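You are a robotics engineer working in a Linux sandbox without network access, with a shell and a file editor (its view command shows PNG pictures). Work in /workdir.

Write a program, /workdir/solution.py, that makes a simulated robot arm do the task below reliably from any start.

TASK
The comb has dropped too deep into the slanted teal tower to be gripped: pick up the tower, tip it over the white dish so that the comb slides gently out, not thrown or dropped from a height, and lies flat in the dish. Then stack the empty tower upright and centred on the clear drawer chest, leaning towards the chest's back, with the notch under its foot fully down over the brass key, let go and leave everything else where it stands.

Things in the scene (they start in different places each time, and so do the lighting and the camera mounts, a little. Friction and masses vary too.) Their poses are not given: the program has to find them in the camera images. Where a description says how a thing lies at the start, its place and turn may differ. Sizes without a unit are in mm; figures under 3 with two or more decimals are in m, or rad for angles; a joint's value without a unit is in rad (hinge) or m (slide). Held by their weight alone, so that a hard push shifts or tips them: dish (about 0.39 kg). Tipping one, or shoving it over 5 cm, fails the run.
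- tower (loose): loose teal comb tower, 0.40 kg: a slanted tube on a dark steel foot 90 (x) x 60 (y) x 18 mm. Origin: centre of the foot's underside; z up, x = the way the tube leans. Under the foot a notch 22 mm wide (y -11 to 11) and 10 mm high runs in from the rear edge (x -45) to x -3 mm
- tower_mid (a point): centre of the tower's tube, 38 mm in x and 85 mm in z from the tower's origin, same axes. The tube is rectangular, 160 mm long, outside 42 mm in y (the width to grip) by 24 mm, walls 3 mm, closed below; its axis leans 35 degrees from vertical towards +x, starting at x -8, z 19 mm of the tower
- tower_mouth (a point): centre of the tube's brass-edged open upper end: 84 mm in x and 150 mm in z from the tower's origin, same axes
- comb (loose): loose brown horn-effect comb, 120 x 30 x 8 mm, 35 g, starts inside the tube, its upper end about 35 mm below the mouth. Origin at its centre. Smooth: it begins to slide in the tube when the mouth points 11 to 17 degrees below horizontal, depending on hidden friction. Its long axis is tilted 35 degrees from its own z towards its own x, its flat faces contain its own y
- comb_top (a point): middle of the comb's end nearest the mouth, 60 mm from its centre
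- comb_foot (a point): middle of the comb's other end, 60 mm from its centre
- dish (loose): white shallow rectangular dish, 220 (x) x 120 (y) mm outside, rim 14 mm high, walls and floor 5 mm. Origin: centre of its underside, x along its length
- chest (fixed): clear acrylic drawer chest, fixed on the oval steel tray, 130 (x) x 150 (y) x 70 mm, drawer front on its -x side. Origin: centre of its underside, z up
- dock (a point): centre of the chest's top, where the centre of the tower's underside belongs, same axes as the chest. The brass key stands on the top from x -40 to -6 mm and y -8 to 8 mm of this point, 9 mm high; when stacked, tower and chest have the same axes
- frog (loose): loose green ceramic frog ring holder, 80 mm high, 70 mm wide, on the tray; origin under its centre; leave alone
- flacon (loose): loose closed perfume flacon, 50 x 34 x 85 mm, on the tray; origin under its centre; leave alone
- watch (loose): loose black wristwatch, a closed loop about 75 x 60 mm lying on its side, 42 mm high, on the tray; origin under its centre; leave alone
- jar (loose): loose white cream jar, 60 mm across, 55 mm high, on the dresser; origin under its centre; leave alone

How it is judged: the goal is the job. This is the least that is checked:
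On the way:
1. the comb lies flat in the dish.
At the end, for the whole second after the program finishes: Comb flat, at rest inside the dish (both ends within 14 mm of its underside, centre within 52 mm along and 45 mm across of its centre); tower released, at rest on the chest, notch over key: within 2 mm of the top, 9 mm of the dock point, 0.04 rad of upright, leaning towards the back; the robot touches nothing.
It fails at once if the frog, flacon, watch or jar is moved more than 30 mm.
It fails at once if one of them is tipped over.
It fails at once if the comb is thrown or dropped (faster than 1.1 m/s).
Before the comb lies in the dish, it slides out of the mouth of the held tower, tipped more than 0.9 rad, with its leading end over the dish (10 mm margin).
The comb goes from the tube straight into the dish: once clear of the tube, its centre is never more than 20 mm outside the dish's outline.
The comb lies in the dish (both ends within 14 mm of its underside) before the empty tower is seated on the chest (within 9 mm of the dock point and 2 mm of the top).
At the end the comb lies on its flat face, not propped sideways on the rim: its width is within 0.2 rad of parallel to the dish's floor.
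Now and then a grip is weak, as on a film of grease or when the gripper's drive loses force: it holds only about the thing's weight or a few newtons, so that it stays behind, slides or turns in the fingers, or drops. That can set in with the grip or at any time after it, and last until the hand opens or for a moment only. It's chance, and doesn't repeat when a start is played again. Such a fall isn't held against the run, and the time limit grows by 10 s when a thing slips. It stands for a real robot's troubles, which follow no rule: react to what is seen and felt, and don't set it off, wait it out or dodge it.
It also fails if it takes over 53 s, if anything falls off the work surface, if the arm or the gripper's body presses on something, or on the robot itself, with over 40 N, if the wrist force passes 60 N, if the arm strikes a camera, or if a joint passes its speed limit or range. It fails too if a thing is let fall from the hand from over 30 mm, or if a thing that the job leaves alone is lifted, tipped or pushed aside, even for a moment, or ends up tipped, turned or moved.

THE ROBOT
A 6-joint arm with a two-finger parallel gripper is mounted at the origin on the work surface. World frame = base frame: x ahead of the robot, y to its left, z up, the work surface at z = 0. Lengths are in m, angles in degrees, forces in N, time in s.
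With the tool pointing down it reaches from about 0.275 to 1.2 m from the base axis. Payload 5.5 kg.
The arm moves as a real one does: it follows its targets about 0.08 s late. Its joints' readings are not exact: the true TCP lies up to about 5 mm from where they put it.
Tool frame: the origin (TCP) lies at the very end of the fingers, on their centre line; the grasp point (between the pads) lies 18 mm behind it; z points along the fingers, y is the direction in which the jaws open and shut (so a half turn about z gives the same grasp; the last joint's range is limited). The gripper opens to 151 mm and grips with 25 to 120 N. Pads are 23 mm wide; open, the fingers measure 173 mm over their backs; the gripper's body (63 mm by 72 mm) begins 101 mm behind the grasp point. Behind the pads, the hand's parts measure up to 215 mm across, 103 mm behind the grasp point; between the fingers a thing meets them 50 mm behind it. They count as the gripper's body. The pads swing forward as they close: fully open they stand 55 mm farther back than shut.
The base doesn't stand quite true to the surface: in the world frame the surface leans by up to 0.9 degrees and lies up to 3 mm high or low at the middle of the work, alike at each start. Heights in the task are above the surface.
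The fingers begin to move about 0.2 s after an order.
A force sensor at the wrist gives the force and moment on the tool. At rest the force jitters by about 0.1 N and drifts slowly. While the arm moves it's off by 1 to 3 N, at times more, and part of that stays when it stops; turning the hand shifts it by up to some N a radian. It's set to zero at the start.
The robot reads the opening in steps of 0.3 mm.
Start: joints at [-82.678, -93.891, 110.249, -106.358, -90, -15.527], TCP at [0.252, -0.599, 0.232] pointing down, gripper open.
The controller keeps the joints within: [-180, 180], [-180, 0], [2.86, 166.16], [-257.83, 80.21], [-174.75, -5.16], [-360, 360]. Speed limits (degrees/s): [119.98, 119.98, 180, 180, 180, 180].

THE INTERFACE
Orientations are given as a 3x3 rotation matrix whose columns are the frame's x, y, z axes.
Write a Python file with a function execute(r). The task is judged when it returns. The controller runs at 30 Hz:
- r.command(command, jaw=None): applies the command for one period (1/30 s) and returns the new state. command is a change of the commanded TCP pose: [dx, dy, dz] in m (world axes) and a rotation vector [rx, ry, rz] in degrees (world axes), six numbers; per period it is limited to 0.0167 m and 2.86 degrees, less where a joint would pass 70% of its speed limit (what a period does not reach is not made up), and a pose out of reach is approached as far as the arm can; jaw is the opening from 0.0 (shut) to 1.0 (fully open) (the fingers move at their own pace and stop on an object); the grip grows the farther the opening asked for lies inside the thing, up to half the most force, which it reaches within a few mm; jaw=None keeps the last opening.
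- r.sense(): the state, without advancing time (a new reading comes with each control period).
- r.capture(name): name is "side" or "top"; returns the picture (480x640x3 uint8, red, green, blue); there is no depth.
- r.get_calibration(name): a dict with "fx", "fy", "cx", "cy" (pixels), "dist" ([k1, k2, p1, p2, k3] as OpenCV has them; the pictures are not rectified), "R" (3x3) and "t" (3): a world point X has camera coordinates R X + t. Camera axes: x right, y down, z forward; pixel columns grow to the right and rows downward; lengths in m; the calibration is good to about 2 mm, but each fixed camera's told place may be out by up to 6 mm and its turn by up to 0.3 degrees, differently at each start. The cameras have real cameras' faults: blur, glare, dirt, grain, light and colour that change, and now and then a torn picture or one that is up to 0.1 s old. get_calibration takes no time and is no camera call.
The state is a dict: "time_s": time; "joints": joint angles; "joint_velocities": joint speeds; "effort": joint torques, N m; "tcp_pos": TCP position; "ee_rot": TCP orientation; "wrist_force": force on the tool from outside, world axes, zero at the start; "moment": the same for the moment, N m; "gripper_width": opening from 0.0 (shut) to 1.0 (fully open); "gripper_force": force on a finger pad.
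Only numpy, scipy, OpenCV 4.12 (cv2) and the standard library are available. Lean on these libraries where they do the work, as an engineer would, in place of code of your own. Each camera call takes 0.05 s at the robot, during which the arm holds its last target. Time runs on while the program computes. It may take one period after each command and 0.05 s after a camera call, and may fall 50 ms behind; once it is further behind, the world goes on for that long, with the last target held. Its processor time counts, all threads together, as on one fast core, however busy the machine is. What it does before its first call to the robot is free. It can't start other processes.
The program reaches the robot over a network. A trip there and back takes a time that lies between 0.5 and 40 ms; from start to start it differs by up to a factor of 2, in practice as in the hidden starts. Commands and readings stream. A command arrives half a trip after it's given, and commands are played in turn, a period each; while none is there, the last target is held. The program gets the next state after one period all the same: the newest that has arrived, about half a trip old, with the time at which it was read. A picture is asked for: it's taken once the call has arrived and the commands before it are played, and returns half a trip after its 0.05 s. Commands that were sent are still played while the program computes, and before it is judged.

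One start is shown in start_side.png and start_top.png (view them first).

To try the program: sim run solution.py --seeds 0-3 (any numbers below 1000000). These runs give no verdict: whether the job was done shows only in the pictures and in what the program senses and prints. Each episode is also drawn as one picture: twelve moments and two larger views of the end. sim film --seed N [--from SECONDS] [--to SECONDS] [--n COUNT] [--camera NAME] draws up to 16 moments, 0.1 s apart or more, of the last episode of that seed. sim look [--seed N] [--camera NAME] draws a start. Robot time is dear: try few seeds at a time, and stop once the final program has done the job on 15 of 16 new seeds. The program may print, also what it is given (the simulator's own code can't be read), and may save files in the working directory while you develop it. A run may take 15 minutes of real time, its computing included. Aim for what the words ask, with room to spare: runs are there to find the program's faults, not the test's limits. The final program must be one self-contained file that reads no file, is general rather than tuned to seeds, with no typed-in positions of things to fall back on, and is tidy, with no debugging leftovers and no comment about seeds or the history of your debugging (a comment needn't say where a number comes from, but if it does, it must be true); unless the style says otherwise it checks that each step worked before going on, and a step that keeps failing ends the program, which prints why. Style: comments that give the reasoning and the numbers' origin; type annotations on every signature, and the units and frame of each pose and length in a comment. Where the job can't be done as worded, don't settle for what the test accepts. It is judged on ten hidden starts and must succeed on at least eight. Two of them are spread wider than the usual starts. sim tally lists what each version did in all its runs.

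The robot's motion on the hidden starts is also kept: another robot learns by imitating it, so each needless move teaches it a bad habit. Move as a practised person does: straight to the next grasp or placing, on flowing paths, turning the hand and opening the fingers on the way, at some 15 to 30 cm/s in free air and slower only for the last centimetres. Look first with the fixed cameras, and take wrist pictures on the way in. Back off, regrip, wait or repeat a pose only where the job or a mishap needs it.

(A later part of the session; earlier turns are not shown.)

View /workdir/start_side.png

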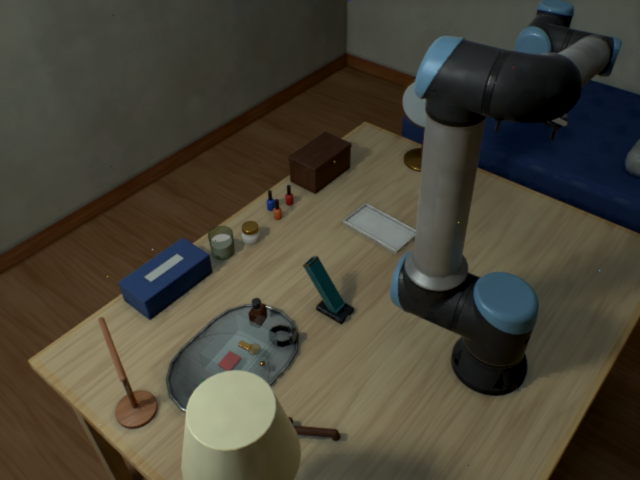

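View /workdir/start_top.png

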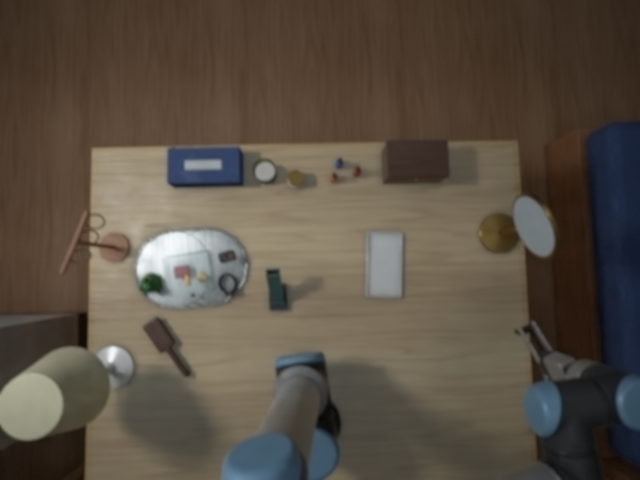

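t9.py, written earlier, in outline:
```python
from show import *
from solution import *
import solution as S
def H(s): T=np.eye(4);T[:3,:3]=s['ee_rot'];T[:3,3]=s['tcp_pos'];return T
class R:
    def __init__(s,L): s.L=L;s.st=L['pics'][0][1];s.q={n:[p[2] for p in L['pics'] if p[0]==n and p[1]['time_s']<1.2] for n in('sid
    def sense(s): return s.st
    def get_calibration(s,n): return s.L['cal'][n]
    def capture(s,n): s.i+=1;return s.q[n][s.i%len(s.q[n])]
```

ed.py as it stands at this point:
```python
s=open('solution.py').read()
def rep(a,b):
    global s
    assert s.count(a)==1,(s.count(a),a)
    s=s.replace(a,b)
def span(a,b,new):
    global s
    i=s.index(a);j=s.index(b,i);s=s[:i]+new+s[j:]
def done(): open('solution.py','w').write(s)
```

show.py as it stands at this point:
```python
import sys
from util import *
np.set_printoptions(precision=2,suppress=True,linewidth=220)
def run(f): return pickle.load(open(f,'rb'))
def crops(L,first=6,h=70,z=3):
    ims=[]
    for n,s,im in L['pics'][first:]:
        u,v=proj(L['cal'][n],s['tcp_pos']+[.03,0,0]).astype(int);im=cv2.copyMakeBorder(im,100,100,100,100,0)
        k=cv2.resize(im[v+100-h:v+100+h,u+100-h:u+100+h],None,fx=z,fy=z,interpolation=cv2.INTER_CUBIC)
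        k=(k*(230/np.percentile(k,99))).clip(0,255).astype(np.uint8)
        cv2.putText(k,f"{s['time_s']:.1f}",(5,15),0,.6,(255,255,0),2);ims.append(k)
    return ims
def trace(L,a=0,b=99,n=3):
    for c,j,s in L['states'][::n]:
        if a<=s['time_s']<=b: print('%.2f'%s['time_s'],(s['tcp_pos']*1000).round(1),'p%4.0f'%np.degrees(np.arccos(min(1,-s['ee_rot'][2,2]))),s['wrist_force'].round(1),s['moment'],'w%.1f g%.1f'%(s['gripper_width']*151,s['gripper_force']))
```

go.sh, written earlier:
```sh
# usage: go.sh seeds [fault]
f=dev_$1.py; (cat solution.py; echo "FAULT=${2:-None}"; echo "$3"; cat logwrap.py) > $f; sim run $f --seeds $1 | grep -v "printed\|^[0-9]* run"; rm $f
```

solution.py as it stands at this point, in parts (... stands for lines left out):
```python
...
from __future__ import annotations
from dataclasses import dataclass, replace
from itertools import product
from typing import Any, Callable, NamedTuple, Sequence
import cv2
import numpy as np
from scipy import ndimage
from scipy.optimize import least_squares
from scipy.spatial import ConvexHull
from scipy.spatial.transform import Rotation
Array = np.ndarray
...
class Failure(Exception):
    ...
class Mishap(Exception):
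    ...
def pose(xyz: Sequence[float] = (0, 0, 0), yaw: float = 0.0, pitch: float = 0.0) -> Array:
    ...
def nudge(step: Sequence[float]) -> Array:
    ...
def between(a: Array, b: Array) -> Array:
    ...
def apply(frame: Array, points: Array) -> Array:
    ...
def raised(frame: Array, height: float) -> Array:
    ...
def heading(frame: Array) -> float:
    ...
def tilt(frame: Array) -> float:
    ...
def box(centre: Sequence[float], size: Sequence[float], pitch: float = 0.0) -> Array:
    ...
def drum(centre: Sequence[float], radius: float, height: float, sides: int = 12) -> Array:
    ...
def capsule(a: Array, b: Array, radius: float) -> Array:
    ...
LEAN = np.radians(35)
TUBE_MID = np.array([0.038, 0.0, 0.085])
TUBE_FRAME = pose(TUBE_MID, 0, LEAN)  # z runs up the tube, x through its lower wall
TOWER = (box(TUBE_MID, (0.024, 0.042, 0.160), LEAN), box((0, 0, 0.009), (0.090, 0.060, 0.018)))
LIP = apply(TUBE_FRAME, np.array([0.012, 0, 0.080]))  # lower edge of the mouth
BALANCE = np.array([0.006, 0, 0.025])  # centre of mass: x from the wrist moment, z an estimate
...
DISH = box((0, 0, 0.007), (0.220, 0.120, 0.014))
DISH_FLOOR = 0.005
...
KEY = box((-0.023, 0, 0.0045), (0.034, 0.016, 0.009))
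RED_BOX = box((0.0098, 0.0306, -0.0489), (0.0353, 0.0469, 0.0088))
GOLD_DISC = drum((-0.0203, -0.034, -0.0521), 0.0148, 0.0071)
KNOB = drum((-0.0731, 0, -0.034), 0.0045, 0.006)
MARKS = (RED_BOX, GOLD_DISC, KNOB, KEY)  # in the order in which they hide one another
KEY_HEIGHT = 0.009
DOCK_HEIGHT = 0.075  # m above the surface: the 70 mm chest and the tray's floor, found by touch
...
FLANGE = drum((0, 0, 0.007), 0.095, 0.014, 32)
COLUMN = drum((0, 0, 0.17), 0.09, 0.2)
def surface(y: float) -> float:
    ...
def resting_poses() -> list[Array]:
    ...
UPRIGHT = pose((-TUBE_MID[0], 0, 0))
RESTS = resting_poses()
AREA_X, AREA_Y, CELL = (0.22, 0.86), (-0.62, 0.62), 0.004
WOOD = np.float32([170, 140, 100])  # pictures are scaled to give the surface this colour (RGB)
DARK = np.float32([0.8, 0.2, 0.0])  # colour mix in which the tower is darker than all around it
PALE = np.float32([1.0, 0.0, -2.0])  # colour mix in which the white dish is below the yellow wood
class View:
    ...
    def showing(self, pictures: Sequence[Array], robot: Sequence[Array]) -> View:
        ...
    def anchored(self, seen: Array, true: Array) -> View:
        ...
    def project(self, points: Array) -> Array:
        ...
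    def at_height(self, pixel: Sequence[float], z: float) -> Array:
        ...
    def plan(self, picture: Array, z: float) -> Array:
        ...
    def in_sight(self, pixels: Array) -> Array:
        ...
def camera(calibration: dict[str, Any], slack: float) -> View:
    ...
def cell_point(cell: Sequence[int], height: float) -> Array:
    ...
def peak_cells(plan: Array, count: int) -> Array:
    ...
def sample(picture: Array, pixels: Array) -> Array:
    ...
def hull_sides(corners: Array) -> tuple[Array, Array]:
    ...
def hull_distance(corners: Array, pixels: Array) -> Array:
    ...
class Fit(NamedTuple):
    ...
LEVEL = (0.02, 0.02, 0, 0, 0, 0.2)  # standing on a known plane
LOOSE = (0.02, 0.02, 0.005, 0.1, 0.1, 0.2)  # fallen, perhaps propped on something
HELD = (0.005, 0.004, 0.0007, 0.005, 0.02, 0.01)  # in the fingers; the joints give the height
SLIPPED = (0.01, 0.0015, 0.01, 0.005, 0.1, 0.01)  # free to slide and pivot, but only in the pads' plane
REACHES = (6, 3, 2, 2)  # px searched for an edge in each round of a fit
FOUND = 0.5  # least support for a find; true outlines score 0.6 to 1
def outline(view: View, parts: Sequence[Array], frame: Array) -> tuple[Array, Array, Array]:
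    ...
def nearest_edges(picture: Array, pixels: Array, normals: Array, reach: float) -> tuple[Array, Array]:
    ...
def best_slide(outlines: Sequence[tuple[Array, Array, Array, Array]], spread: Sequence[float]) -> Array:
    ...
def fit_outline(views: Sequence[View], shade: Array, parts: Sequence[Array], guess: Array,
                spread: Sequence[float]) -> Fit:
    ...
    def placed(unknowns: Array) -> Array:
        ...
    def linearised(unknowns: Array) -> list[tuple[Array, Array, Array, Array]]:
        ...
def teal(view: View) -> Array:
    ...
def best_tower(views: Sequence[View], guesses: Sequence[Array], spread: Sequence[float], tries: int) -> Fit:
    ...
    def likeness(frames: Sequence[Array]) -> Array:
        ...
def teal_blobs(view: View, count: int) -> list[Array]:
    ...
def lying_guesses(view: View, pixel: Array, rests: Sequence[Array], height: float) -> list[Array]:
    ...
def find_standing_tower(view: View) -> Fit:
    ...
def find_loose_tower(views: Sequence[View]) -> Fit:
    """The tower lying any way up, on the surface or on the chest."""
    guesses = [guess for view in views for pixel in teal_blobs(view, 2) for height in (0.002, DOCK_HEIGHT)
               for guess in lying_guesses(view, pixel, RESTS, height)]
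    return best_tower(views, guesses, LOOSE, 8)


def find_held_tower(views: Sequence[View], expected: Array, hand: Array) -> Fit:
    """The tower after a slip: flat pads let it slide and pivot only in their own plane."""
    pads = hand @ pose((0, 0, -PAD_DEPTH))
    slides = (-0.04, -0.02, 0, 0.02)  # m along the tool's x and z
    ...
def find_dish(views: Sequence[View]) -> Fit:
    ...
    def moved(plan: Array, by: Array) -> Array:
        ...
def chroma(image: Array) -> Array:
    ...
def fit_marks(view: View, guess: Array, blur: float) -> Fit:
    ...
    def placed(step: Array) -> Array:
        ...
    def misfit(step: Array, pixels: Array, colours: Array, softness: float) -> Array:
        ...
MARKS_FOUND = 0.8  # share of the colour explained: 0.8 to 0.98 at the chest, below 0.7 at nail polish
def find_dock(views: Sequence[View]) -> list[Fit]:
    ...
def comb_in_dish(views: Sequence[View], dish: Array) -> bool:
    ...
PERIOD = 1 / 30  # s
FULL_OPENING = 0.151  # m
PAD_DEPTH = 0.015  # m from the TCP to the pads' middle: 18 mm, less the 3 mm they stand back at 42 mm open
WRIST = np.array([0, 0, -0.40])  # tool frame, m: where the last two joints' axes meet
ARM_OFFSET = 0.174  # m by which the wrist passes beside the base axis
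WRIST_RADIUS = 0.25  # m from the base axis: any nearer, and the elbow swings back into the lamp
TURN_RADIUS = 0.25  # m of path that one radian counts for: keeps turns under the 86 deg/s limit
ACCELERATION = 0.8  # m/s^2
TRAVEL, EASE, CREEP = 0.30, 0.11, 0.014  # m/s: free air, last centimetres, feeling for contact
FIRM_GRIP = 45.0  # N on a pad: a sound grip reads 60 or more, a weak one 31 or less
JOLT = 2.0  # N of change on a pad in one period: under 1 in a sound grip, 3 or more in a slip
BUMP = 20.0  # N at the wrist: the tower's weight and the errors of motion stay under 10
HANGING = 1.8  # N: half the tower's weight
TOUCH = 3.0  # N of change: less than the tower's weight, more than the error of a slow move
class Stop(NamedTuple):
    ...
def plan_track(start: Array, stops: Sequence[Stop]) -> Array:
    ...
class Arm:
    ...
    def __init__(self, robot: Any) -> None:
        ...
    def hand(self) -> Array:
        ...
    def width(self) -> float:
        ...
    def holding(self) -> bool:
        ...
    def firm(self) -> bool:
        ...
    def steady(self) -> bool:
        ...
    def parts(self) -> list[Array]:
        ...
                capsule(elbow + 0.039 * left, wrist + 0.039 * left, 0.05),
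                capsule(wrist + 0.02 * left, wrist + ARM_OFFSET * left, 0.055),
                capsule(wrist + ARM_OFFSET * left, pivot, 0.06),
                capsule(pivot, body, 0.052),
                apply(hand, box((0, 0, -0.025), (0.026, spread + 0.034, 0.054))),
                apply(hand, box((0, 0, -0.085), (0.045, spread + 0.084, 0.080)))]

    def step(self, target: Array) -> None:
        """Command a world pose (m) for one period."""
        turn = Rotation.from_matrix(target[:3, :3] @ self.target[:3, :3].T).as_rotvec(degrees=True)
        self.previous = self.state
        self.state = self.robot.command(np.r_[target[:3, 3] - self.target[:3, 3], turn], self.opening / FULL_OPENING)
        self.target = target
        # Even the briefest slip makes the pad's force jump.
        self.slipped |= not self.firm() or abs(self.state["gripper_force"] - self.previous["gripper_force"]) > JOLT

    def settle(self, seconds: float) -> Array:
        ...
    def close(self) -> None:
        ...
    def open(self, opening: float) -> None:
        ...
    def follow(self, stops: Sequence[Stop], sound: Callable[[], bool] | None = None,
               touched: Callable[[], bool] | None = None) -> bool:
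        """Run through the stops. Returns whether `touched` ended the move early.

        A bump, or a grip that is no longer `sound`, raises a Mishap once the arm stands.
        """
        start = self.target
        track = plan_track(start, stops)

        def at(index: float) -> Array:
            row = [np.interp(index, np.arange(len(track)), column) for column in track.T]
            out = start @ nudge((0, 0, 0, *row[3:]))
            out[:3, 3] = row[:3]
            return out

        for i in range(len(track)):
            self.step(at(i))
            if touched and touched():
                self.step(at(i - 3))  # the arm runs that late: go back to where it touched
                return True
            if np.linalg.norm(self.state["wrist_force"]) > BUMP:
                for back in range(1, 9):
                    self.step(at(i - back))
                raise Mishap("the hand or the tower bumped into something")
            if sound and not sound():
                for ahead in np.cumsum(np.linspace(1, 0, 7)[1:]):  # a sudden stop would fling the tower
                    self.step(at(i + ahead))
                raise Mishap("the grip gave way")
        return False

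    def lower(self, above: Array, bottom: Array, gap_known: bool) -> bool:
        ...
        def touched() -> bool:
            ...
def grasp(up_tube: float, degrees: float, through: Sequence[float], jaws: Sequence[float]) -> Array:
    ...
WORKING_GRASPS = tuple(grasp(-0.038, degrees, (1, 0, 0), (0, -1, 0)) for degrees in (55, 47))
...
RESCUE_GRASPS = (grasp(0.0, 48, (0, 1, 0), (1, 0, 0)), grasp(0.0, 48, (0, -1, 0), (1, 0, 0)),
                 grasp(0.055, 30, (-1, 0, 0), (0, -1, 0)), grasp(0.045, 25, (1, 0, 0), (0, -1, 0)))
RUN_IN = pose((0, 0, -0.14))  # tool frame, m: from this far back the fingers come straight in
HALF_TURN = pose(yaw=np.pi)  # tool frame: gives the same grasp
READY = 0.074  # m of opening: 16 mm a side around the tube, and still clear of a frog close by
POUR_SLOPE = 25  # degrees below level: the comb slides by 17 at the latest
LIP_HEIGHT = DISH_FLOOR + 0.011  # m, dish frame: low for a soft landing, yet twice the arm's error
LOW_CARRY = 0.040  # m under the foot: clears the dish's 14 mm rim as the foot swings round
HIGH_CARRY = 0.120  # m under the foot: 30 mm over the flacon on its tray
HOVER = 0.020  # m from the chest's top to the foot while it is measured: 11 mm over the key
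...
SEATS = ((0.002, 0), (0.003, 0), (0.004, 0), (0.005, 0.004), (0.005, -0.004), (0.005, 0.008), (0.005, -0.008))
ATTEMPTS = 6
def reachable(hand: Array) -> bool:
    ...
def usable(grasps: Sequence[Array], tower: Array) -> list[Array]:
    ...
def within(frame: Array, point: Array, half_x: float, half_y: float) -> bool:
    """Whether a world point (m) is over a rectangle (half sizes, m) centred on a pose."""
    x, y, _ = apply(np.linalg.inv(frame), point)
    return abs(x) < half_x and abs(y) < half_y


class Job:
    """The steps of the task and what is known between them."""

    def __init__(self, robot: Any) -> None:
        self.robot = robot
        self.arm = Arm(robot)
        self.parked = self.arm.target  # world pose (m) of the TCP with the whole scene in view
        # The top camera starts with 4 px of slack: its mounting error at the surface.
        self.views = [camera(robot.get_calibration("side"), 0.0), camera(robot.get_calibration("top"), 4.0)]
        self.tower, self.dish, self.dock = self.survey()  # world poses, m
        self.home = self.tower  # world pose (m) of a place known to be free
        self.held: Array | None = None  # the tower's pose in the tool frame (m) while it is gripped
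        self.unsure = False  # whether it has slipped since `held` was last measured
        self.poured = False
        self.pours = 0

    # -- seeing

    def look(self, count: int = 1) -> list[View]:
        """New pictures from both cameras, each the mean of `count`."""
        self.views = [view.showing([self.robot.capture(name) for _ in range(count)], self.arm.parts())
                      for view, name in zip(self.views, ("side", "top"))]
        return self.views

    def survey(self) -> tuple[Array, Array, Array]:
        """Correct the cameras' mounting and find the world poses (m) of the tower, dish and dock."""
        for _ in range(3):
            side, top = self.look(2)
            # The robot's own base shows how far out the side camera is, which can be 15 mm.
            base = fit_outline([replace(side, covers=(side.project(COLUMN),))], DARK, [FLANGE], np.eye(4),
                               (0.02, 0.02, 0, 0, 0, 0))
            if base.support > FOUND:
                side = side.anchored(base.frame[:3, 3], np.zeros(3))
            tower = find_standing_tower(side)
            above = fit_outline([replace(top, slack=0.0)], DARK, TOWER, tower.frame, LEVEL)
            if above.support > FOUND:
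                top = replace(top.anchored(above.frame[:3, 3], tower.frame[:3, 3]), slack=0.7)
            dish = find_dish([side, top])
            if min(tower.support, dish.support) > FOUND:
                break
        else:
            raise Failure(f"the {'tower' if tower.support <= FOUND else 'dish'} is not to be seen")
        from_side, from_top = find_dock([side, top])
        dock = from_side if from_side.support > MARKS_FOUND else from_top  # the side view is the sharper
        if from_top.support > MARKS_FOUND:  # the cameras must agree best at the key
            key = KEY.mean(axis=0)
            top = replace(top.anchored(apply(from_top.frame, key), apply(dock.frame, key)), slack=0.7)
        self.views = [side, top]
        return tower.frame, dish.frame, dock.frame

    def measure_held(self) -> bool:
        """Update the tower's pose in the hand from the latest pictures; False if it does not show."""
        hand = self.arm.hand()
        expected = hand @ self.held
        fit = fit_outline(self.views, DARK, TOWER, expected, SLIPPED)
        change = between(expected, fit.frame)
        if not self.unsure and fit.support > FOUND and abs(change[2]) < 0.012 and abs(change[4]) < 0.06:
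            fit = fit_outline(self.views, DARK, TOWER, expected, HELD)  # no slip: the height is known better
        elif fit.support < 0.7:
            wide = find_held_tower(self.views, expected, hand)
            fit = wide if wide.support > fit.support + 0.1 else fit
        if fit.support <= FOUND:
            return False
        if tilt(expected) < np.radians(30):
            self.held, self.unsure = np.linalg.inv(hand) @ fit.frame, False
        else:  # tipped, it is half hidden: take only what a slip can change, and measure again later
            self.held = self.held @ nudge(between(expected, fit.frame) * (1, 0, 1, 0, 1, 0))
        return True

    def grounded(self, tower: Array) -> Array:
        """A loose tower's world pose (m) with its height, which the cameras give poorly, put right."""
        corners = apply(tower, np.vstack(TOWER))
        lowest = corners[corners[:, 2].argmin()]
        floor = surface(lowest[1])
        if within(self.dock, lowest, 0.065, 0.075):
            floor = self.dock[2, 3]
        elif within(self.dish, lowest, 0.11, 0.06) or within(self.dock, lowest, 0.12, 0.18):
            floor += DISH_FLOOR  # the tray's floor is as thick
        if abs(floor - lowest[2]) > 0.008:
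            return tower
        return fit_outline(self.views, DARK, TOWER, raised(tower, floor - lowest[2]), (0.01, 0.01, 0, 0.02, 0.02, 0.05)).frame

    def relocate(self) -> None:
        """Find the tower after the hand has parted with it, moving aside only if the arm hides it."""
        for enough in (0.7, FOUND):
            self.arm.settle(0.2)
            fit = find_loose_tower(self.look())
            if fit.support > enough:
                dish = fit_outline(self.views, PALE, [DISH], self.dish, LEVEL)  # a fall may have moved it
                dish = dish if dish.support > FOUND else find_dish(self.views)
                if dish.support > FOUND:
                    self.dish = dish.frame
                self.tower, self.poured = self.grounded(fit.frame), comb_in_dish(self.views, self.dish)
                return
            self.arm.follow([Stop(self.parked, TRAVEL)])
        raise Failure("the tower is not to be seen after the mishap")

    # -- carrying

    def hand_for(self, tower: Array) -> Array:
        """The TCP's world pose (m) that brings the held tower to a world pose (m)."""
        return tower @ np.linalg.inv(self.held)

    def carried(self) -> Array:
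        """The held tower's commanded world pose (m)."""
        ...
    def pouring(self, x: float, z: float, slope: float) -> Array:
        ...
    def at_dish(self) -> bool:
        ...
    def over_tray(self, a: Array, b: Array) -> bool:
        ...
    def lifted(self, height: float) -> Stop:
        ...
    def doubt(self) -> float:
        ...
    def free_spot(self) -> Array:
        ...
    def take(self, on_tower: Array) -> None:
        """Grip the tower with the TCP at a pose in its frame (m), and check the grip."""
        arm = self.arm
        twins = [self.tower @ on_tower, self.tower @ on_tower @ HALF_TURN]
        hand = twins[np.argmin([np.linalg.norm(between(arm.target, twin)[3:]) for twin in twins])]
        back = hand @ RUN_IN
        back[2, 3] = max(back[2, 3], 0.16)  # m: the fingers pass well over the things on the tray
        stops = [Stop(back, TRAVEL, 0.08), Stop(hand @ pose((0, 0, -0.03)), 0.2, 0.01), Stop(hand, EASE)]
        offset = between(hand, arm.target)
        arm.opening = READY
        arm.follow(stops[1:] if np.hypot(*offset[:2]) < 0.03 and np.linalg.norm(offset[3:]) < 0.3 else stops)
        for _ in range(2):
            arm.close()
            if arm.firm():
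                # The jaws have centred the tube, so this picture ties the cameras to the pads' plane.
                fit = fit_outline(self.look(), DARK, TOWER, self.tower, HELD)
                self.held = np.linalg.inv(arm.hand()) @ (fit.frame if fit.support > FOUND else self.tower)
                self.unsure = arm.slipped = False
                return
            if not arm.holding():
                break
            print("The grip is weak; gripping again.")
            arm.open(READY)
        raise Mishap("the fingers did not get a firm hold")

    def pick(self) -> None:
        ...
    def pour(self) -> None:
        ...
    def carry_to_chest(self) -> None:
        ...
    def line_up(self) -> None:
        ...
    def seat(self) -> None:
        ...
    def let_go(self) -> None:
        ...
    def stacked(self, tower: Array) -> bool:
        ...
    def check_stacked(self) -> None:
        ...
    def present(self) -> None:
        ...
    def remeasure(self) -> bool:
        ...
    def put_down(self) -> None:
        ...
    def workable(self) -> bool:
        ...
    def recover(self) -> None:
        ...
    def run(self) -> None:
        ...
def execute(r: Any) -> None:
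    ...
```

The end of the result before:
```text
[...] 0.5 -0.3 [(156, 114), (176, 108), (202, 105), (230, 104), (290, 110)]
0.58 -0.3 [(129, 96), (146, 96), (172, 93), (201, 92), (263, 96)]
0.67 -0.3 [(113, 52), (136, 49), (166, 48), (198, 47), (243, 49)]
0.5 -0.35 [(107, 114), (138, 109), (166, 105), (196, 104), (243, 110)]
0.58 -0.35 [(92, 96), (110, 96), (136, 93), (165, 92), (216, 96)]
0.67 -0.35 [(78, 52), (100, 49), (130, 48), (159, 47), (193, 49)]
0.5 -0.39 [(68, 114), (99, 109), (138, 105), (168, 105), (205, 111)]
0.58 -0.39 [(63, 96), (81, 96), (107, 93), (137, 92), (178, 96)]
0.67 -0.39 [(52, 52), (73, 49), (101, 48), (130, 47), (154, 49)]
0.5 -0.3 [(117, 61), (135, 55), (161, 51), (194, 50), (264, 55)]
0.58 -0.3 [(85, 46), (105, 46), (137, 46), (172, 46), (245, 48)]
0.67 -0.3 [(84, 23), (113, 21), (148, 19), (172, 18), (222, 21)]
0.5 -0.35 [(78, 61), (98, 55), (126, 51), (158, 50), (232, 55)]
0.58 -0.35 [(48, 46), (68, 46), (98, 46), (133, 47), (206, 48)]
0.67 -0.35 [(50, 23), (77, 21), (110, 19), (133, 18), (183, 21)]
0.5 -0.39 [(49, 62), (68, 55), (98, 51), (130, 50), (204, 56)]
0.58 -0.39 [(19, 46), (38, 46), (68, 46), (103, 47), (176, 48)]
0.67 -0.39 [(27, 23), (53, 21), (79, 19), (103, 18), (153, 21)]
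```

```bash
cd /workdir; KNOCK='
_run=Job.run
def run(self):
    a=self.arm;a.opening=0.001;T=self.tower;D=np.diag([1.,-1,-1,1])
    a.follow([Stop(T@pose((.04,-.07,.2))@D,.3,.03),Stop(T@pose((.04,-.07,.085))@D,.2,.01),Stop(T@pose((.04,.06,.085))@D,.1,.01),Stop(T@pose((.04,.0,.25))@D,.2)])
    a.opening=READY;self.relocate();_run(self)
Job.run=run'
(sh go.sh 20 "('carry_to_chest',1.4,0.35,46)" > o1 & sh go.sh 22 "('seat',0.1,0.35,46)" > o2 & sh go.sh 12 None "$KNOCK" > o3 & sh go.sh 23 "('carry_to_chest',2.0,0.1,43)" > o4 & wait); cat o1 o2 o3 o4
```

```text
seed 20: ran (32.51 s, 2.37 s of it while the program computed)
  peaks (forces smoothed over 0.04 s; joint_speed as a share of its limit): {'wrist_N': 7.61, 'joint_speed': 0.42}
      0.7 survey [array([455.6,   1.6,   1.5]), array([533.6, 233. ,  19.5]), array([ 579.6, -332. ,   -3.8])]
      9.4 INJECT ('carry_to_chest', 1.4, 0.35, 46)
    Mishap at 9.9 s: the grip gave way.
     12.1 relocate (array([347.7, -17.4,   4.7,  -4.2,  -9.8, -21.3]), True)
     12.1 stacked (False, array([-252.2,  298.6,  -65.4,   -3.9,   -9.9,  -17.5]))
    Mishap at 14.7 s: the fingers did not get a firm hold.
     17.0 relocate (array([347.7, -17.4,   4.6,  -4.1,  -9.6, -21.4]), True)
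     17.0 stacked (False, array([-252.2,  298.5,  -65.5,   -3.8,   -9.7,  -17.6]))
    Mishap at 18.8 s: the fingers did not get a firm hold.
     21.2 relocate (array([347.6, -17.4,   4.5,  -4.2,  -9.5, -21.4]), True)
     21.2 stacked (False, array([-252.3,  298.5,  -65.6,   -3.8,   -9.6,  -17.7]))
    Mishap at 23.0 s: the fingers did not get a firm hold.
     25.3 relocate (array([347.7, -17.5,   4.5,  -4.1,  -9.6, -21.3]), True)
     25.3 stacked (False, array([-252.2,  298.5,  -65.6,   -3.8,   -9.7,  -17.6]))
    Mishap at 27.1 s: the fingers did not get a firm hold.
     29.4 relocate (array([347.6, -17.3,   4.7,  -4.2,  -9.8, -21. ]), True)
     29.4 stacked (False, array([-252.3,  298.7,  -65.4,   -3.9,   -9.9,  -17.2]))
    Mishap at 31.2 s: the fingers did not get a firm hold.
    Stopped: 6 attempts went wrong.
    data/r1799219097.68.pkl
seed 20 drawn, picture: /workdir/pics/film_40_20.png
seed 22: ran (15.75 s, 0.57 s of it while the program computed)
  peaks (forces smoothed over 0.04 s; joint_speed as a share of its limit): {'wrist_N': 9.69, 'joint_speed': 0.49}
      0.7 survey [array([447.5,  61. ,  41.4]), array([638.9, 250.7,  -0.3]), array([ 508.1, -284.4,   11.5])]
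     12.5 measure_held (True, array([ 0.8,  1.6, -0.1,  0. , -0.8, -0.1]))
     12.6 INJECT ('seat', 0.1, 0.35, 46)
     12.9 seat [ 2.1  0.2 11.1  0.  -0.   0. ]
     14.4 stacked (True, array([-0.9,  0.5, -0.1,  0.5,  0.4, -0.7]))
    Done: the comb lies in the dish and the tower is seated on the chest.
    data/r1799219078.42.pkl
seed 22 drawn, picture: /workdir/pics/film_39_22.png
seed 12: ran (28.33 s, 1.34 s of it while the program computed)
  peaks (forces smoothed over 0.04 s; joint_speed as a share of its limit): {'wrist_N': 14.51, 'joint_speed': 0.5}
      0.7 survey [array([436.7, -58.2,  15.9]), array([648.5, 297.9, -15.3]), array([ 581.8, -332.4,  -14. ])]
     10.4 relocate (array([428.1, -24.3,  -3.9,   0.3,  -0.1,  89.5]), False)
     24.0 measure_held (True, array([ 6. ,  8. , -0.1,  0. , -0.6, -0.2]))
     25.5 seat [ 2.5 -0.2 -2.3 -0.  -0.1  0. ]
     27.0 stacked (True, array([ 0.5,  1.7, -0.2,  0.1, -0.2, -0.8]))
    Done: the comb lies in the dish and the tower is seated on the chest.
    data/r1799219092.36.pkl
seed 12 drawn, picture: /workdir/pics/film_38_12.png
seed 23: ran (23.02 s, 0.96 s of it while the program computed)
  peaks (forces smoothed over 0.04 s; joint_speed as a share of its limit): {'wrist_N': 10.39, 'joint_speed': 0.5}
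      0.7 survey [array([415.8, 133.7,  19.4]), array([ 591. , -336.6,  -11.5]), array([611.1, 246.8, -16.5])]
     11.2 INJECT ('carry_to_chest', 2.0, 0.1, 43)
    Mishap at 11.7 s: the grip gave way.
     14.1 relocate (array([464.3, -22.1,  -3.7,   0.3,  -0.2,   9.1]), True)
     14.1 stacked (False, array([ -64.2, -299.5,  -75.6,    0.3,   -0.1,   25.6]))
     18.8 measure_held (True, array([-4.7,  2.7, -0.2, -0. , -0. ,  0.1]))
     20.2 seat [ 2.3  0.1 -1.1  0.  -0.  -0. ]
     21.7 stacked (True, array([ 0.3,  0.4, -0.1,  1. ,  0.3,  0.6]))
    Done: the comb lies in the dish and the tower is seated on the chest.
    data/r1799219091.62.pkl
seed 23 drawn, picture: /workdir/pics/film_41_23.png
```

```bash
cd /workdir; cat > t16.py <<'E'
from t9 import *
L=run(sys.argv[1]);j=Job(R(L));ims=[]
U=np.array([1000]*3+[57.3]*3)
o=S.fit_outline
def w(*a):
    r=o(*a);print(between(np.eye(4),a[3])*U,between(np.eye(4),r.frame)*U,round(r.support,2));return r
S.fit_outline=w
for t in map(float,sys.argv[2:]):
  i=[k for k in range(4,len(L['pics']),2) if L['pics'][k][1]['time_s']>t][0];V=at(j,L,i);f=find_loose_tower(V);print('->',between(np.eye(4),f.frame)*U)
  for v in V:
    px=outline(v,TOWER,f.frame)[1];c=v.project(apply(f.frame,TUBE_MID)).astype(int)-60
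    k=cv2.resize(v.image[c[1]:c[1]+120,c[0]:c[0]+120],(480,480),interpolation=cv2.INTER_CUBIC).clip(0,255).astype(np.uint8)
    for p in ((px-c+.5)*4).astype(int): cv2.circle(k,tuple(map(int,p)),1,(255,0,255))
    for cv in v.covers: cv2.polylines(k,[cv2.convexHull(((cv-c+.5)*4).astype(np.int32))],True,(255,0,0))
    ims.append(k)
save('t',tile(ims,4))
E
python3 t16.py data/r1799219097.68.pkl 10.5 15
```

View /workdir/pics/t.png

```text
[429.  -61.6 113.5 -86.4  28.1 120.5] [415.  -43.4 112.6 -87.9  33.6 121.1] 0.38
[291.   50.5  70.9   0.    0.  -24. ] [316.3  31.4  70.2  -7.4 -14.9 -19.6] 0.84
[329.  -17.3  -2.3   0.    0.  -12. ] [351.3 -23.1  -3.1  -3.9  -9.2 -21.4] 0.94
[329.6 -11.2  28.8  92.2  19.6  18.4] [340.1  -5.   29.2  88.8   7.7  23.2] 0.38
[ 456.3 -135.3   40.3  -79.7   35.5  111.2] [ 443.4 -112.3   37.9  -81.2   43.2  120.9] 0.61
[289.4  48.1 102.   92.2  19.6  18.4] [302.7  50.  101.9  91.3  10.1  20.2] 0.37
[ 434.   -70.9  116.8  -40.7 -125.3  -18.8] [ 433.6  -81.3  117.9  -48.6 -128.8  -19.3] 0.64
[278.1  33.2 102.  -68.9  76.5 -71.8] [280.9  36.7 102.4 -60.6  69.7 -74.7] 0.5
-> [351.3 -23.1  -3.1  -3.9  -9.2 -21.4]
[291.5  49.8  70.9   0.    0.  -24. ] [316.4  31.3  70.2  -7.3 -14.8 -19.6] 0.86
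[329.5 -17.6  -2.3   0.    0.  -12. ] [351.3 -23.1  -3.1  -3.8  -9.  -21.5] 0.94
[289.8  47.8 102.   92.2  19.6  18.4] [301.   52.8 102.5  90.9   8.5  22.1] 0.36
[416.5 -76.3 113.5 -79.7  35.5 111.2] [414.3 -67.8 110.8 -84.   40.2 113.2] 0.39
[278.7  32.4 102.  -68.9  76.5 -71.8] [280.9  32.7 102.3 -62.3  68.7 -73.7] 0.42
[292.4  61.5 113.5  29.8  66.8 -41.5] [276.4  70.7 112.7  15.   75.3 -46.2] 0.57
[290.1  33.4 116.8 143.8 -46.7  66.3] [300.1  47.5 117.4 127.6 -43.1  69.6] 0.6
[317.2  17.1 242.3 -59.8 134.2  18.8] [332.3  35.1 242.3 -94.3 131.6  29.4] 0.41
-> [351.3 -23.1  -3.1  -3.8  -9.  -21.5]
```

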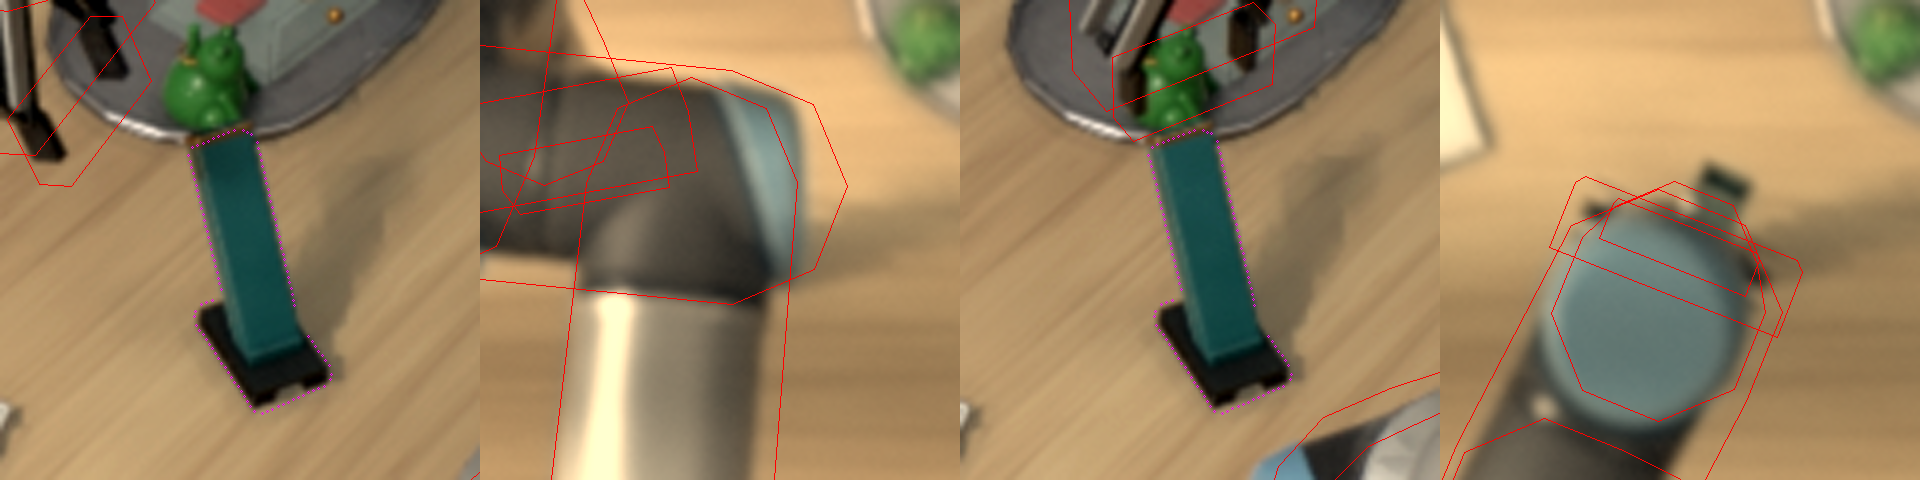

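```bash
cd /workdir; python3 - <<'E'
from ed import *
rep('''    """The tower lying any way up, on the surface or on the chest."""
    guesses = [guess for view in views for pixel in teal_blobs(view, 2) for height in (0.002, DOCK_HEIGHT)
               for guess in lying_guesses(view, pixel, RESTS, height)]
    return best_tower(views, guesses, LOOSE, 8)
''','''    """The tower lying any way up, on the surface or on the chest."""
    guesses = [guess for view in views for pixel in teal_blobs(view, 2) for height in (0, DOCK_HEIGHT)
               for guess in lying_guesses(view, pixel, RESTS, height)]
    resting = best_tower(views, guesses, LEVEL, 8)
    # It may be propped on the key or a rim, but one camera alone cannot tell a tilt from a shift.
    if any(len(outline(view, TOWER, resting.frame)[0]) < 20 for view in views):
        return resting
    propped = fit_outline(views, DARK, TOWER, resting.frame, LOOSE)
    return propped if propped.support > resting.support + 0.08 else resting
''')
span("    def relocate(","    # -- carrying",'''    def relocate(self) -> None:
        """Find the tower after the hand has parted with it, moving aside if the arm may be hiding it."""
        for aside in (True,) if self.missed else (False, True):
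            if aside:
                self.arm.follow([self.arm.up_to(0.27), Stop(self.parked, TRAVEL)])  # m: over a stacked tower
            self.arm.settle(0.2)
            fit = find_loose_tower(self.look())
            if fit.support > (FOUND if aside else 0.7):
                dish = fit_outline(self.views, PALE, [DISH], self.dish, LEVEL)  # a fall may have moved it
                dish = dish if dish.support > FOUND else find_dish(self.views)
                if dish.support > FOUND:
                    self.dish = dish.frame
                self.tower, self.poured = self.grounded(fit.frame), comb_in_dish(self.views, self.dish)
                self.missed = False
                return
        raise Failure("the tower is not to be seen after the mishap")

''')
rep('''        self.poured = False
        self.pours = 0
''','''        self.missed = False  # whether the last grasp found nothing where the tower was seen
        self.poured = False  # whether the comb is taken to be out
        self.pours = 0  # pours that left the comb in the tube
''')
rep('''    def step(self, target''','''    def up_to(self, z: float) -> Stop:
        """A stop straight above the hand, at world height z (m) or more."""
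        return Stop(raised(self.target, max(z - self.target[2, 3], 0.0)), 0.2, 0.04)

    def step(self, target''')
rep('''        arm.opening = READY
        arm.follow(stops[1:] if np.hypot(*offset[:2]) < 0.03 and np.linalg.norm(offset[3:]) < 0.3 else stops)
''','''        if np.hypot(*offset[:2]) < 0.03 and np.linalg.norm(offset[3:]) < 0.3:  # already in line
            stops = stops[1:]
        else:  # come round over the tower's top
            stops.insert(0, arm.up_to(apply(self.tower, TOWER[0])[:, 2].max() + 0.03))
        arm.opening, self.missed = READY, True
        arm.follow(stops)
''')
rep("self.unsure = arm.slipped = False","self.unsure = self.missed = arm.slipped = False")
done()
E
python3 t16.py data/r1799219097.68.pkl 10.5 15 | grep -e '->'; python3 t16.py data/r1799218227.92.pkl 17| grep -e '->';python3 t16.py data/r1799218628.25.pkl 12 20.5| grep -e '->';python3 t16.py data/r1799218868.23.pkl 9 | grep -e '->'; python3 t13.py | tail -5
KNOCK='
_run=Job.run
def run(self):
    a=self.arm;a.opening=0.001;T=self.tower;D=np.diag([1.,-1,-1,1])
    a.follow([Stop(T@pose((.015,-.07,.2))@D,.3,.03),Stop(T@pose((.015,-.07,.05))@D,.2,.01),Stop(T@pose((.015,-.037,.05))@D,.1,0.003),Stop(T@pose((.015,.03,.06))@D,.3,.01),Stop(T@pose((.015,.0,.25))@D,.2)])
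    a.opening=READY;self.relocate();_run(self)
Job.run=run'
LAY='
_run=Job.run
def run(self):
    a=self.arm;self.poured=False;self.pick();self.pour();self.carry_to_chest();self.put_down();self.relocate()
    self.take(RESCUE_GRASPS[0]);x,y=self.home[:2,3]
    rest=pose((x+.02,y,surface(y)+.003),heading(self.home))@[q for q in RESTS if q[2,1]<-.9][0]
    a.follow([self.lifted(.05),Stop(self.hand_for(raised(rest,.04)),.2,.02),Stop(self.hand_for(rest),.06)]);self.let_go();self.relocate();_run(self)
Job.run=run'
(sh go.sh 20 "('carry_to_chest',1.4,0.35,46)" > o1 & sh go.sh 3 None "$LAY" > o3 & wait); cat o1 o3
```

```text
-> [350.  -23.1  -4.3   0.    0.  -26.1]
-> [349.7 -22.9  -4.3   0.    0.  -26.1]
-> [ 580.1 -241.6   74.6    1.1    9.4  -14.6]
-> [ 499.9 -120.2   -4.5    0.     0.    12.9]
-> [476.6 220.8  75.7   1.6   9.8 -13.2]
-> [350.5 324.6  39.5  -0.9  71.3   1.3]
[[  16.7   16.    28.9   52.1  249.9  226.2   34.4    1.3   10.    38.3    0. ]
 [  17.5   16.    29.2   79.2  254.   238.2   37.8    1.4   10.1   69.1    0. ]
 [  17.5   16.    29.8 1000.   337.5  319.4   48.9    1.6   10.8  157.2    1. ]
 [  17.5   16.    29.9 1000.   420.7  398.2   63.4    2.    11.6  214.8    1. ]
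 [  17.5   16.    30.  1000.   440.2  422.3   65.1    2.2   11.8  232.8    1. ]]
seed 20: ran (33.84 s, 1.69 s of it while the program computed)
  peaks (forces smoothed over 0.04 s; joint_speed as a share of its limit): {'wrist_N': 15.6, 'joint_speed': 0.46}
      0.7 survey [array([455.6,   1.6,   1.5]), array([533.6, 233. ,  19.5]), array([ 579.6, -332. ,   -3.8])]
    Mishap at 6.1 s: the grip gave way.
      6.5 measure_held (True, array([ 3.5,  0. , -3.3,  0. , -3.4,  0. ]))
     10.4 INJECT ('carry_to_chest', 1.4, 0.35, 46)
    Mishap at 10.8 s: the grip gave way.
     13.1 relocate (array([337.7, -10.3,  -4.1,   0.2,   0.2,   2.3]), True)
     13.1 stacked (False, array([-262.6,  305. ,  -74.2,    0.2,    0.2,    6.1]))
     16.7 measure_held (True, array([ 1.6,  0. , -1.2,  0. , -0.7,  0. ]))
     19.8 put_down 
     20.5 relocate (array([420.4,  -1.6,  -4.1,   0.3,   0.3,   1.8]), True)
    Mishap at 23.4 s: the grip gave way.
     25.5 relocate (array([420.6,  -2.2,  -4.1,  -0.1,  -0.1,   1.7]), True)
     25.5 stacked (False, array([-180.5,  318.6,  -74.2,   -0.1,   -0.1,    5.4]))
     29.6 measure_held (True, array([ 2.3, -1.3,  0.1,  0. ,  0. , -0.1]))
     31.0 seat [ 2.3 -0.1 -1.4 -0.  -0.   0. ]
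     32.5 stacked (True, array([ 0.4,  1.1, -0.1,  0.7,  0.6, -0.3]))
    Done: the comb lies in the dish and the tower is seated on the chest.
    data/r1799219240.35.pkl
seed 20 drawn, picture: /workdir/pics/film_43_20.png
seed 3: ran (25.57 s, 0.68 s of it while the program computed)
  peaks (forces smoothed over 0.04 s; joint_speed as a share of its limit): {'wrist_N': 33.78, 'joint_speed': 0.39}
      0.7 survey [array([546.2,  25.5,  26.6]), array([574.9, 326.4, -13.5]), array([ 562.3, -360. ,    0.5])]
     15.1 measure_held (True, array([ 0.4, -0.8, -0.7, -0. , -0.9, -0.1]))
     19.8 put_down 
     20.4 relocate (array([551.5, -77. ,  -4.4,   0.1,   0.3,  25.5]), True)
    Traceback (most recent call last):
      File "/workdir/dev_3.py", line 1246, in execute
        try: _execute(P())
             ~~~~~~~~^^^^^
      File "/workdir/dev_3.py", line 1196, in execute
        Job(r).run()
        ~~~~~~~~~~^^
      File "/workdir/dev_3.py", line 1207, in run
        a.follow([self.lifted(.05),Stop(self.hand_for(raised(rest,.04)),.2,.02),Stop(self.hand_for(rest),.06)]);self.let_go();self.relocate();_run(self)
        ~~~~~~~~^^^^^^^^^^^^^^^^^^^^^^^^^^^^^^^^^^^^^^^^^^^^^^^^^^^^^^^^^^^^^^^^^^^^^^^^^^^^^^^^^^^^^^^^^^^^^^^
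      File "/workdir/dev_3.py", line 749, in follow
        raise Mishap("the hand or the tower bumped into something")
    program.Mishap: the hand or the tower bumped into something
    
    data/r1799219220.33.pkl
seed 3 drawn, picture: /workdir/pics/film_42_3.png
```

```bash
cd /workdir; python3 -c "
from show import *
L=run('data/r1799219220.33.pkl');trace(L,22,26,3)"; sim film --seed 3 --from 21.8 --to 25 --n 6
```

View /workdir/pics/film_42_3.png

```text
22.02 [ 640.8 -113.8  165.2] p  47 [-0.1  0.  -0.8] [-1.87 -1.44  0.02] w73.9 g0.0
22.12 [ 649.9 -116.9  163.2] p  50 [ 0.7 -1.8 -0.2] [-1.84 -1.71  0.  ] w73.9 g0.0
22.22 [ 655.6 -117.6  158.1] p  53 [ 2.1 -1.3 -0.1] [-1.78 -2.05 -0.09] w73.9 g0.0
22.32 [ 652.9 -112.6  147.4] p  56 [ 1.7 -0.  -0.6] [-1.73 -2.29 -0.17] w73.9 g0.0
22.42 [ 642.9 -103.6  133.9] p  57 [ 0.9  0.1 -0.7] [-1.68 -2.3  -0.11] w73.9 g0.0
22.52 [630.5 -93.9 121.3] p  57 [ 0.4 -0.1 -0.2] [-1.63 -2.18 -0.03] w73.9 g0.0
22.62 [617.8 -84.5 109.3] p  57 [ 0.3 -0.2  0.2] [-1.63 -2.15  0.01] w73.9 g0.0
22.72 [605.4 -75.2  97.4] p  57 [ 0.2 -0.1 -0. ] [-1.64 -2.15 -0.  ] w73.9 g0.0
22.82 [594.6 -67.   87.6] p  57 [-0.5 -0.2 -0.6] [-1.65 -2.16  0.  ] w73.9 g0.0
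22.92 [586.3 -60.7  80.6] p  57 [-0.2  0.5 -0.1] [-1.63 -2.15  0.01] w73.9 g0.0
23.02 [579.9 -55.9  75.4] p  57 [ 0.   0.3 -1.1] [-1.63 -2.14 -0.  ] w73.9 g0.0
23.12 [576.7 -53.5  72.8] p  57 [-0.3  0.5 -1.1] [-1.63 -2.14 -0.  ] w73.9 g0.0
23.22 [576.2 -53.1  72.3] p  57 [ 0.1  0.1 -0.4] [-1.62 -2.14  0.  ] w73.9 g0.0
23.32 [576.2 -53.1  72.3] p  57 [ 0.3  0.1 -0.2] [-1.63 -2.15 -0.  ] w73.9 g0.0
23.42 [576.2 -53.1  72.3] p  57 [ 0.1  0.1 -0.4] [-1.63 -2.15  0.  ] w63.8 g0.0
23.52 [576.2 -53.1  72.3] p  57 [ 0.2  0.1 -0.5] [-1.63 -2.16 -0.01] w47.7 g0.0
23.62 [576.1 -53.2  72.4] p  57 [-2.7 -3.5 13.4] [0.4  2.31 1.56] w31.9 g5.8
23.72 [575.7 -53.2  74. ] p  57 [-5.6 -2.8 30.2] [3.43 7.17 1.88] w22.3 g59.4
23.98 [575.6 -53.2  74. ] p  57 [-5.3 -3.3 30.3] [3.33 7.03 1.93] w22.3 g59.5
24.07 [575.6 -53.2  74.1] p  57 [-5.5 -3.  28.2] [3.01 6.59 1.91] w22.3 g59.3
24.18 [575.6 -53.2  74.1] p  57 [-5.3 -3.1 28.3] [3.02 6.59 1.91] w22.3 g59.3
picture: /workdir/pics/part_2_3.png
```

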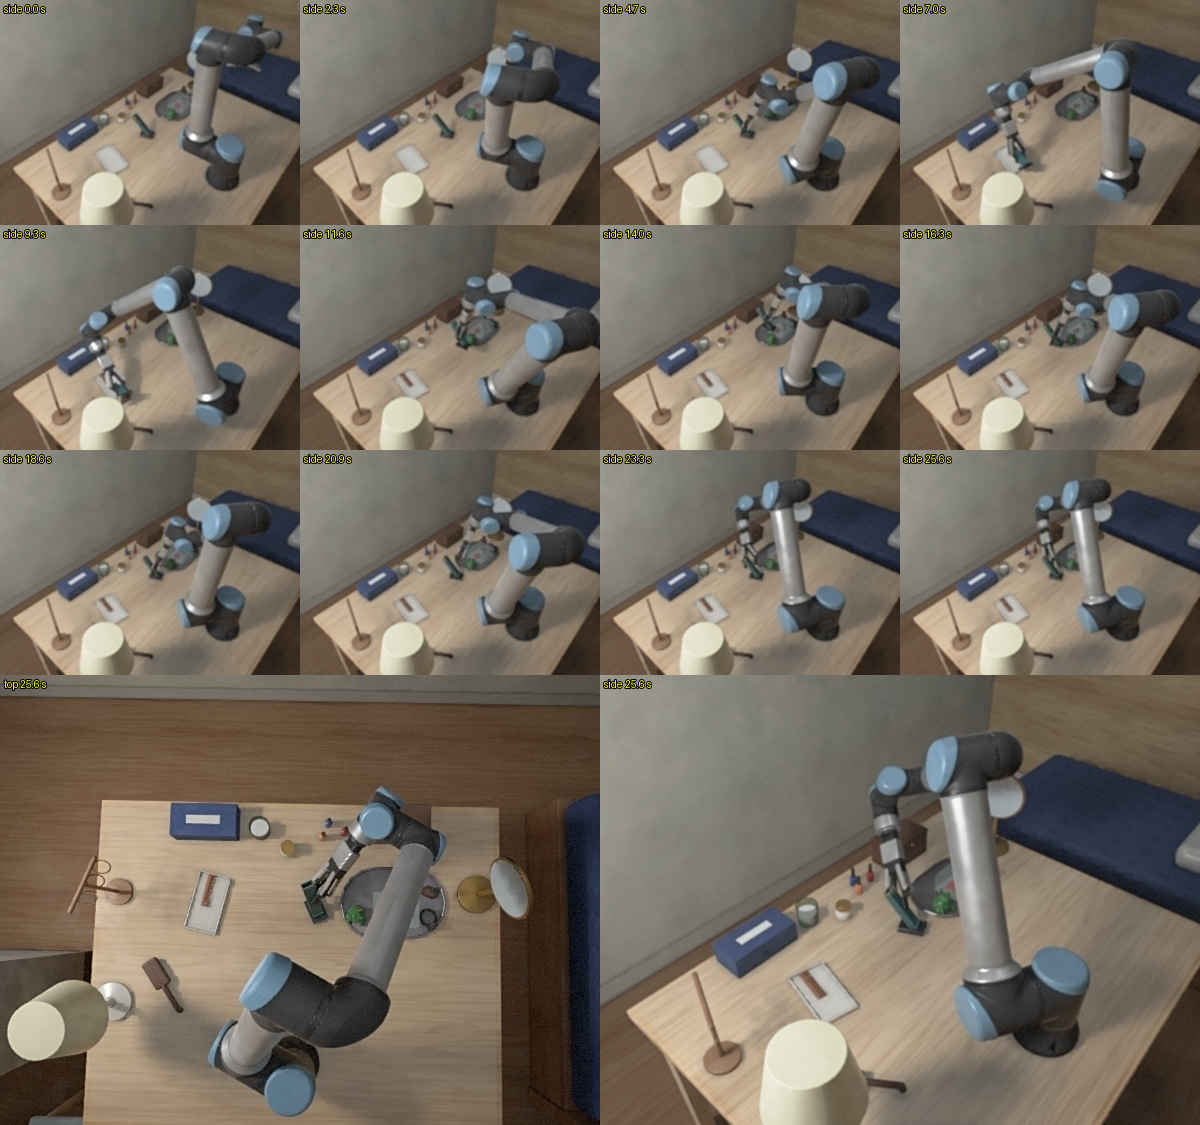

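```bash
cd /workdir; python3 - <<'E'
from ed import *
rep('''        track = plan_track(start, stops)
''','''        track = plan_track(start, stops)
        limit = max(BUMP, np.linalg.norm(self.state["wrist_force"]) + 8)  # N: a move may ease a load it finds
''')
rep('''self.state["wrist_force"]) > BUMP:''','''self.state["wrist_force"]) > limit:''')
done()
E
LAY='
_run=Job.run
def run(self):
    a=self.arm
    self.take(RESCUE_GRASPS[K]);x,y=self.home[:2,3]
    rest=pose((x,y,surface(y)+.004),heading(self.home))@[q for q in RESTS if q[2,1]*(2*K-1)>.9][0]@pose((0,0,0))
    a.follow([self.lifted(.03),Stop(self.hand_for(raised(rest,.04)),.2,.02),Stop(self.hand_for(rest),.06)]);self.let_go();self.relocate();_run(self)
Job.run=run'
(sh go.sh 3 None "K=0$LAY" > o1 & sh go.sh 4 None "K=1$LAY" > o3 & wait); cat o1 o3
```

```text
seed 3: ran (42.58 s, 1.72 s of it while the program computed)
  peaks (forces smoothed over 0.04 s; joint_speed as a share of its limit): {'wrist_N': 32.6, 'joint_speed': 0.49}
      0.6 survey [array([546.2,  25.5,  26.6]), array([574.9, 326.4, -13.5]), array([ 562.3, -360. ,    0.5])]
     15.0 relocate (array([551.3, -68.5,  27.4, -91.6, -20.8,  21. ]), False)
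     22.4 measure_held (True, array([ 5.3,  2. , -4.2,  0. , -3.7, -0.4]))
     25.7 put_down 
     26.4 relocate (array([555.5, -58.5,  -4.3,  -0.1,   0.1,  19.7]), False)
     38.4 measure_held (True, array([ 3.1, -2. ,  0.1,  0. , -0.8, -0.1]))
     39.7 seat [ 2.4 -0.3 -1.  -0.  -0.   0. ]
     41.2 stacked (True, array([ 1.4,  0.4, -0.3, -0.1,  0.2, -1.2]))
    Done: the comb lies in the dish and the tower is seated on the chest.
    data/r1799219348.36.pkl
seed 3 drawn, picture: /workdir/pics/film_44_3.png
seed 4: ran (9.87 s, 0.34 s of it while the program computed)
  peaks (forces smoothed over 0.04 s; joint_speed as a share of its limit): {'wrist_N': 31.41, 'joint_speed': 0.43}
      0.7 survey [array([539.1, -66.5,  10.4]), array([ 582. , -346.1,  -13.1]), array([609.8, 361.3, -11.1])]
    Traceback (most recent call last):
      File "/workdir/dev_4.py", line 1247, in execute
        try: _execute(P())
             ~~~~~~~~^^^^^
      File "/workdir/dev_4.py", line 1197, in execute
        Job(r).run()
        ~~~~~~~~~~^^
      File "/workdir/dev_4.py", line 1208, in run
        a.follow([self.lifted(.03),Stop(self.hand_for(raised(rest,.04)),.2,.02),Stop(self.hand_for(rest),.06)]);self.let_go();self.relocate();_run(self)
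        ~~~~~~~~^^^^^^^^^^^^^^^^^^^^^^^^^^^^^^^^^^^^^^^^^^^^^^^^^^^^^^^^^^^^^^^^^^^^^^^^^^^^^^^^^^^^^^^^^^^^^^^
      File "/workdir/dev_4.py", line 750, in follow
        raise Mishap("the hand or the tower bumped into something")
    program.Mishap: the hand or the tower bumped into something
    
    data/r1799219291.88.pkl
seed 4 drawn, picture: /workdir/pics/film_45_4.png
```

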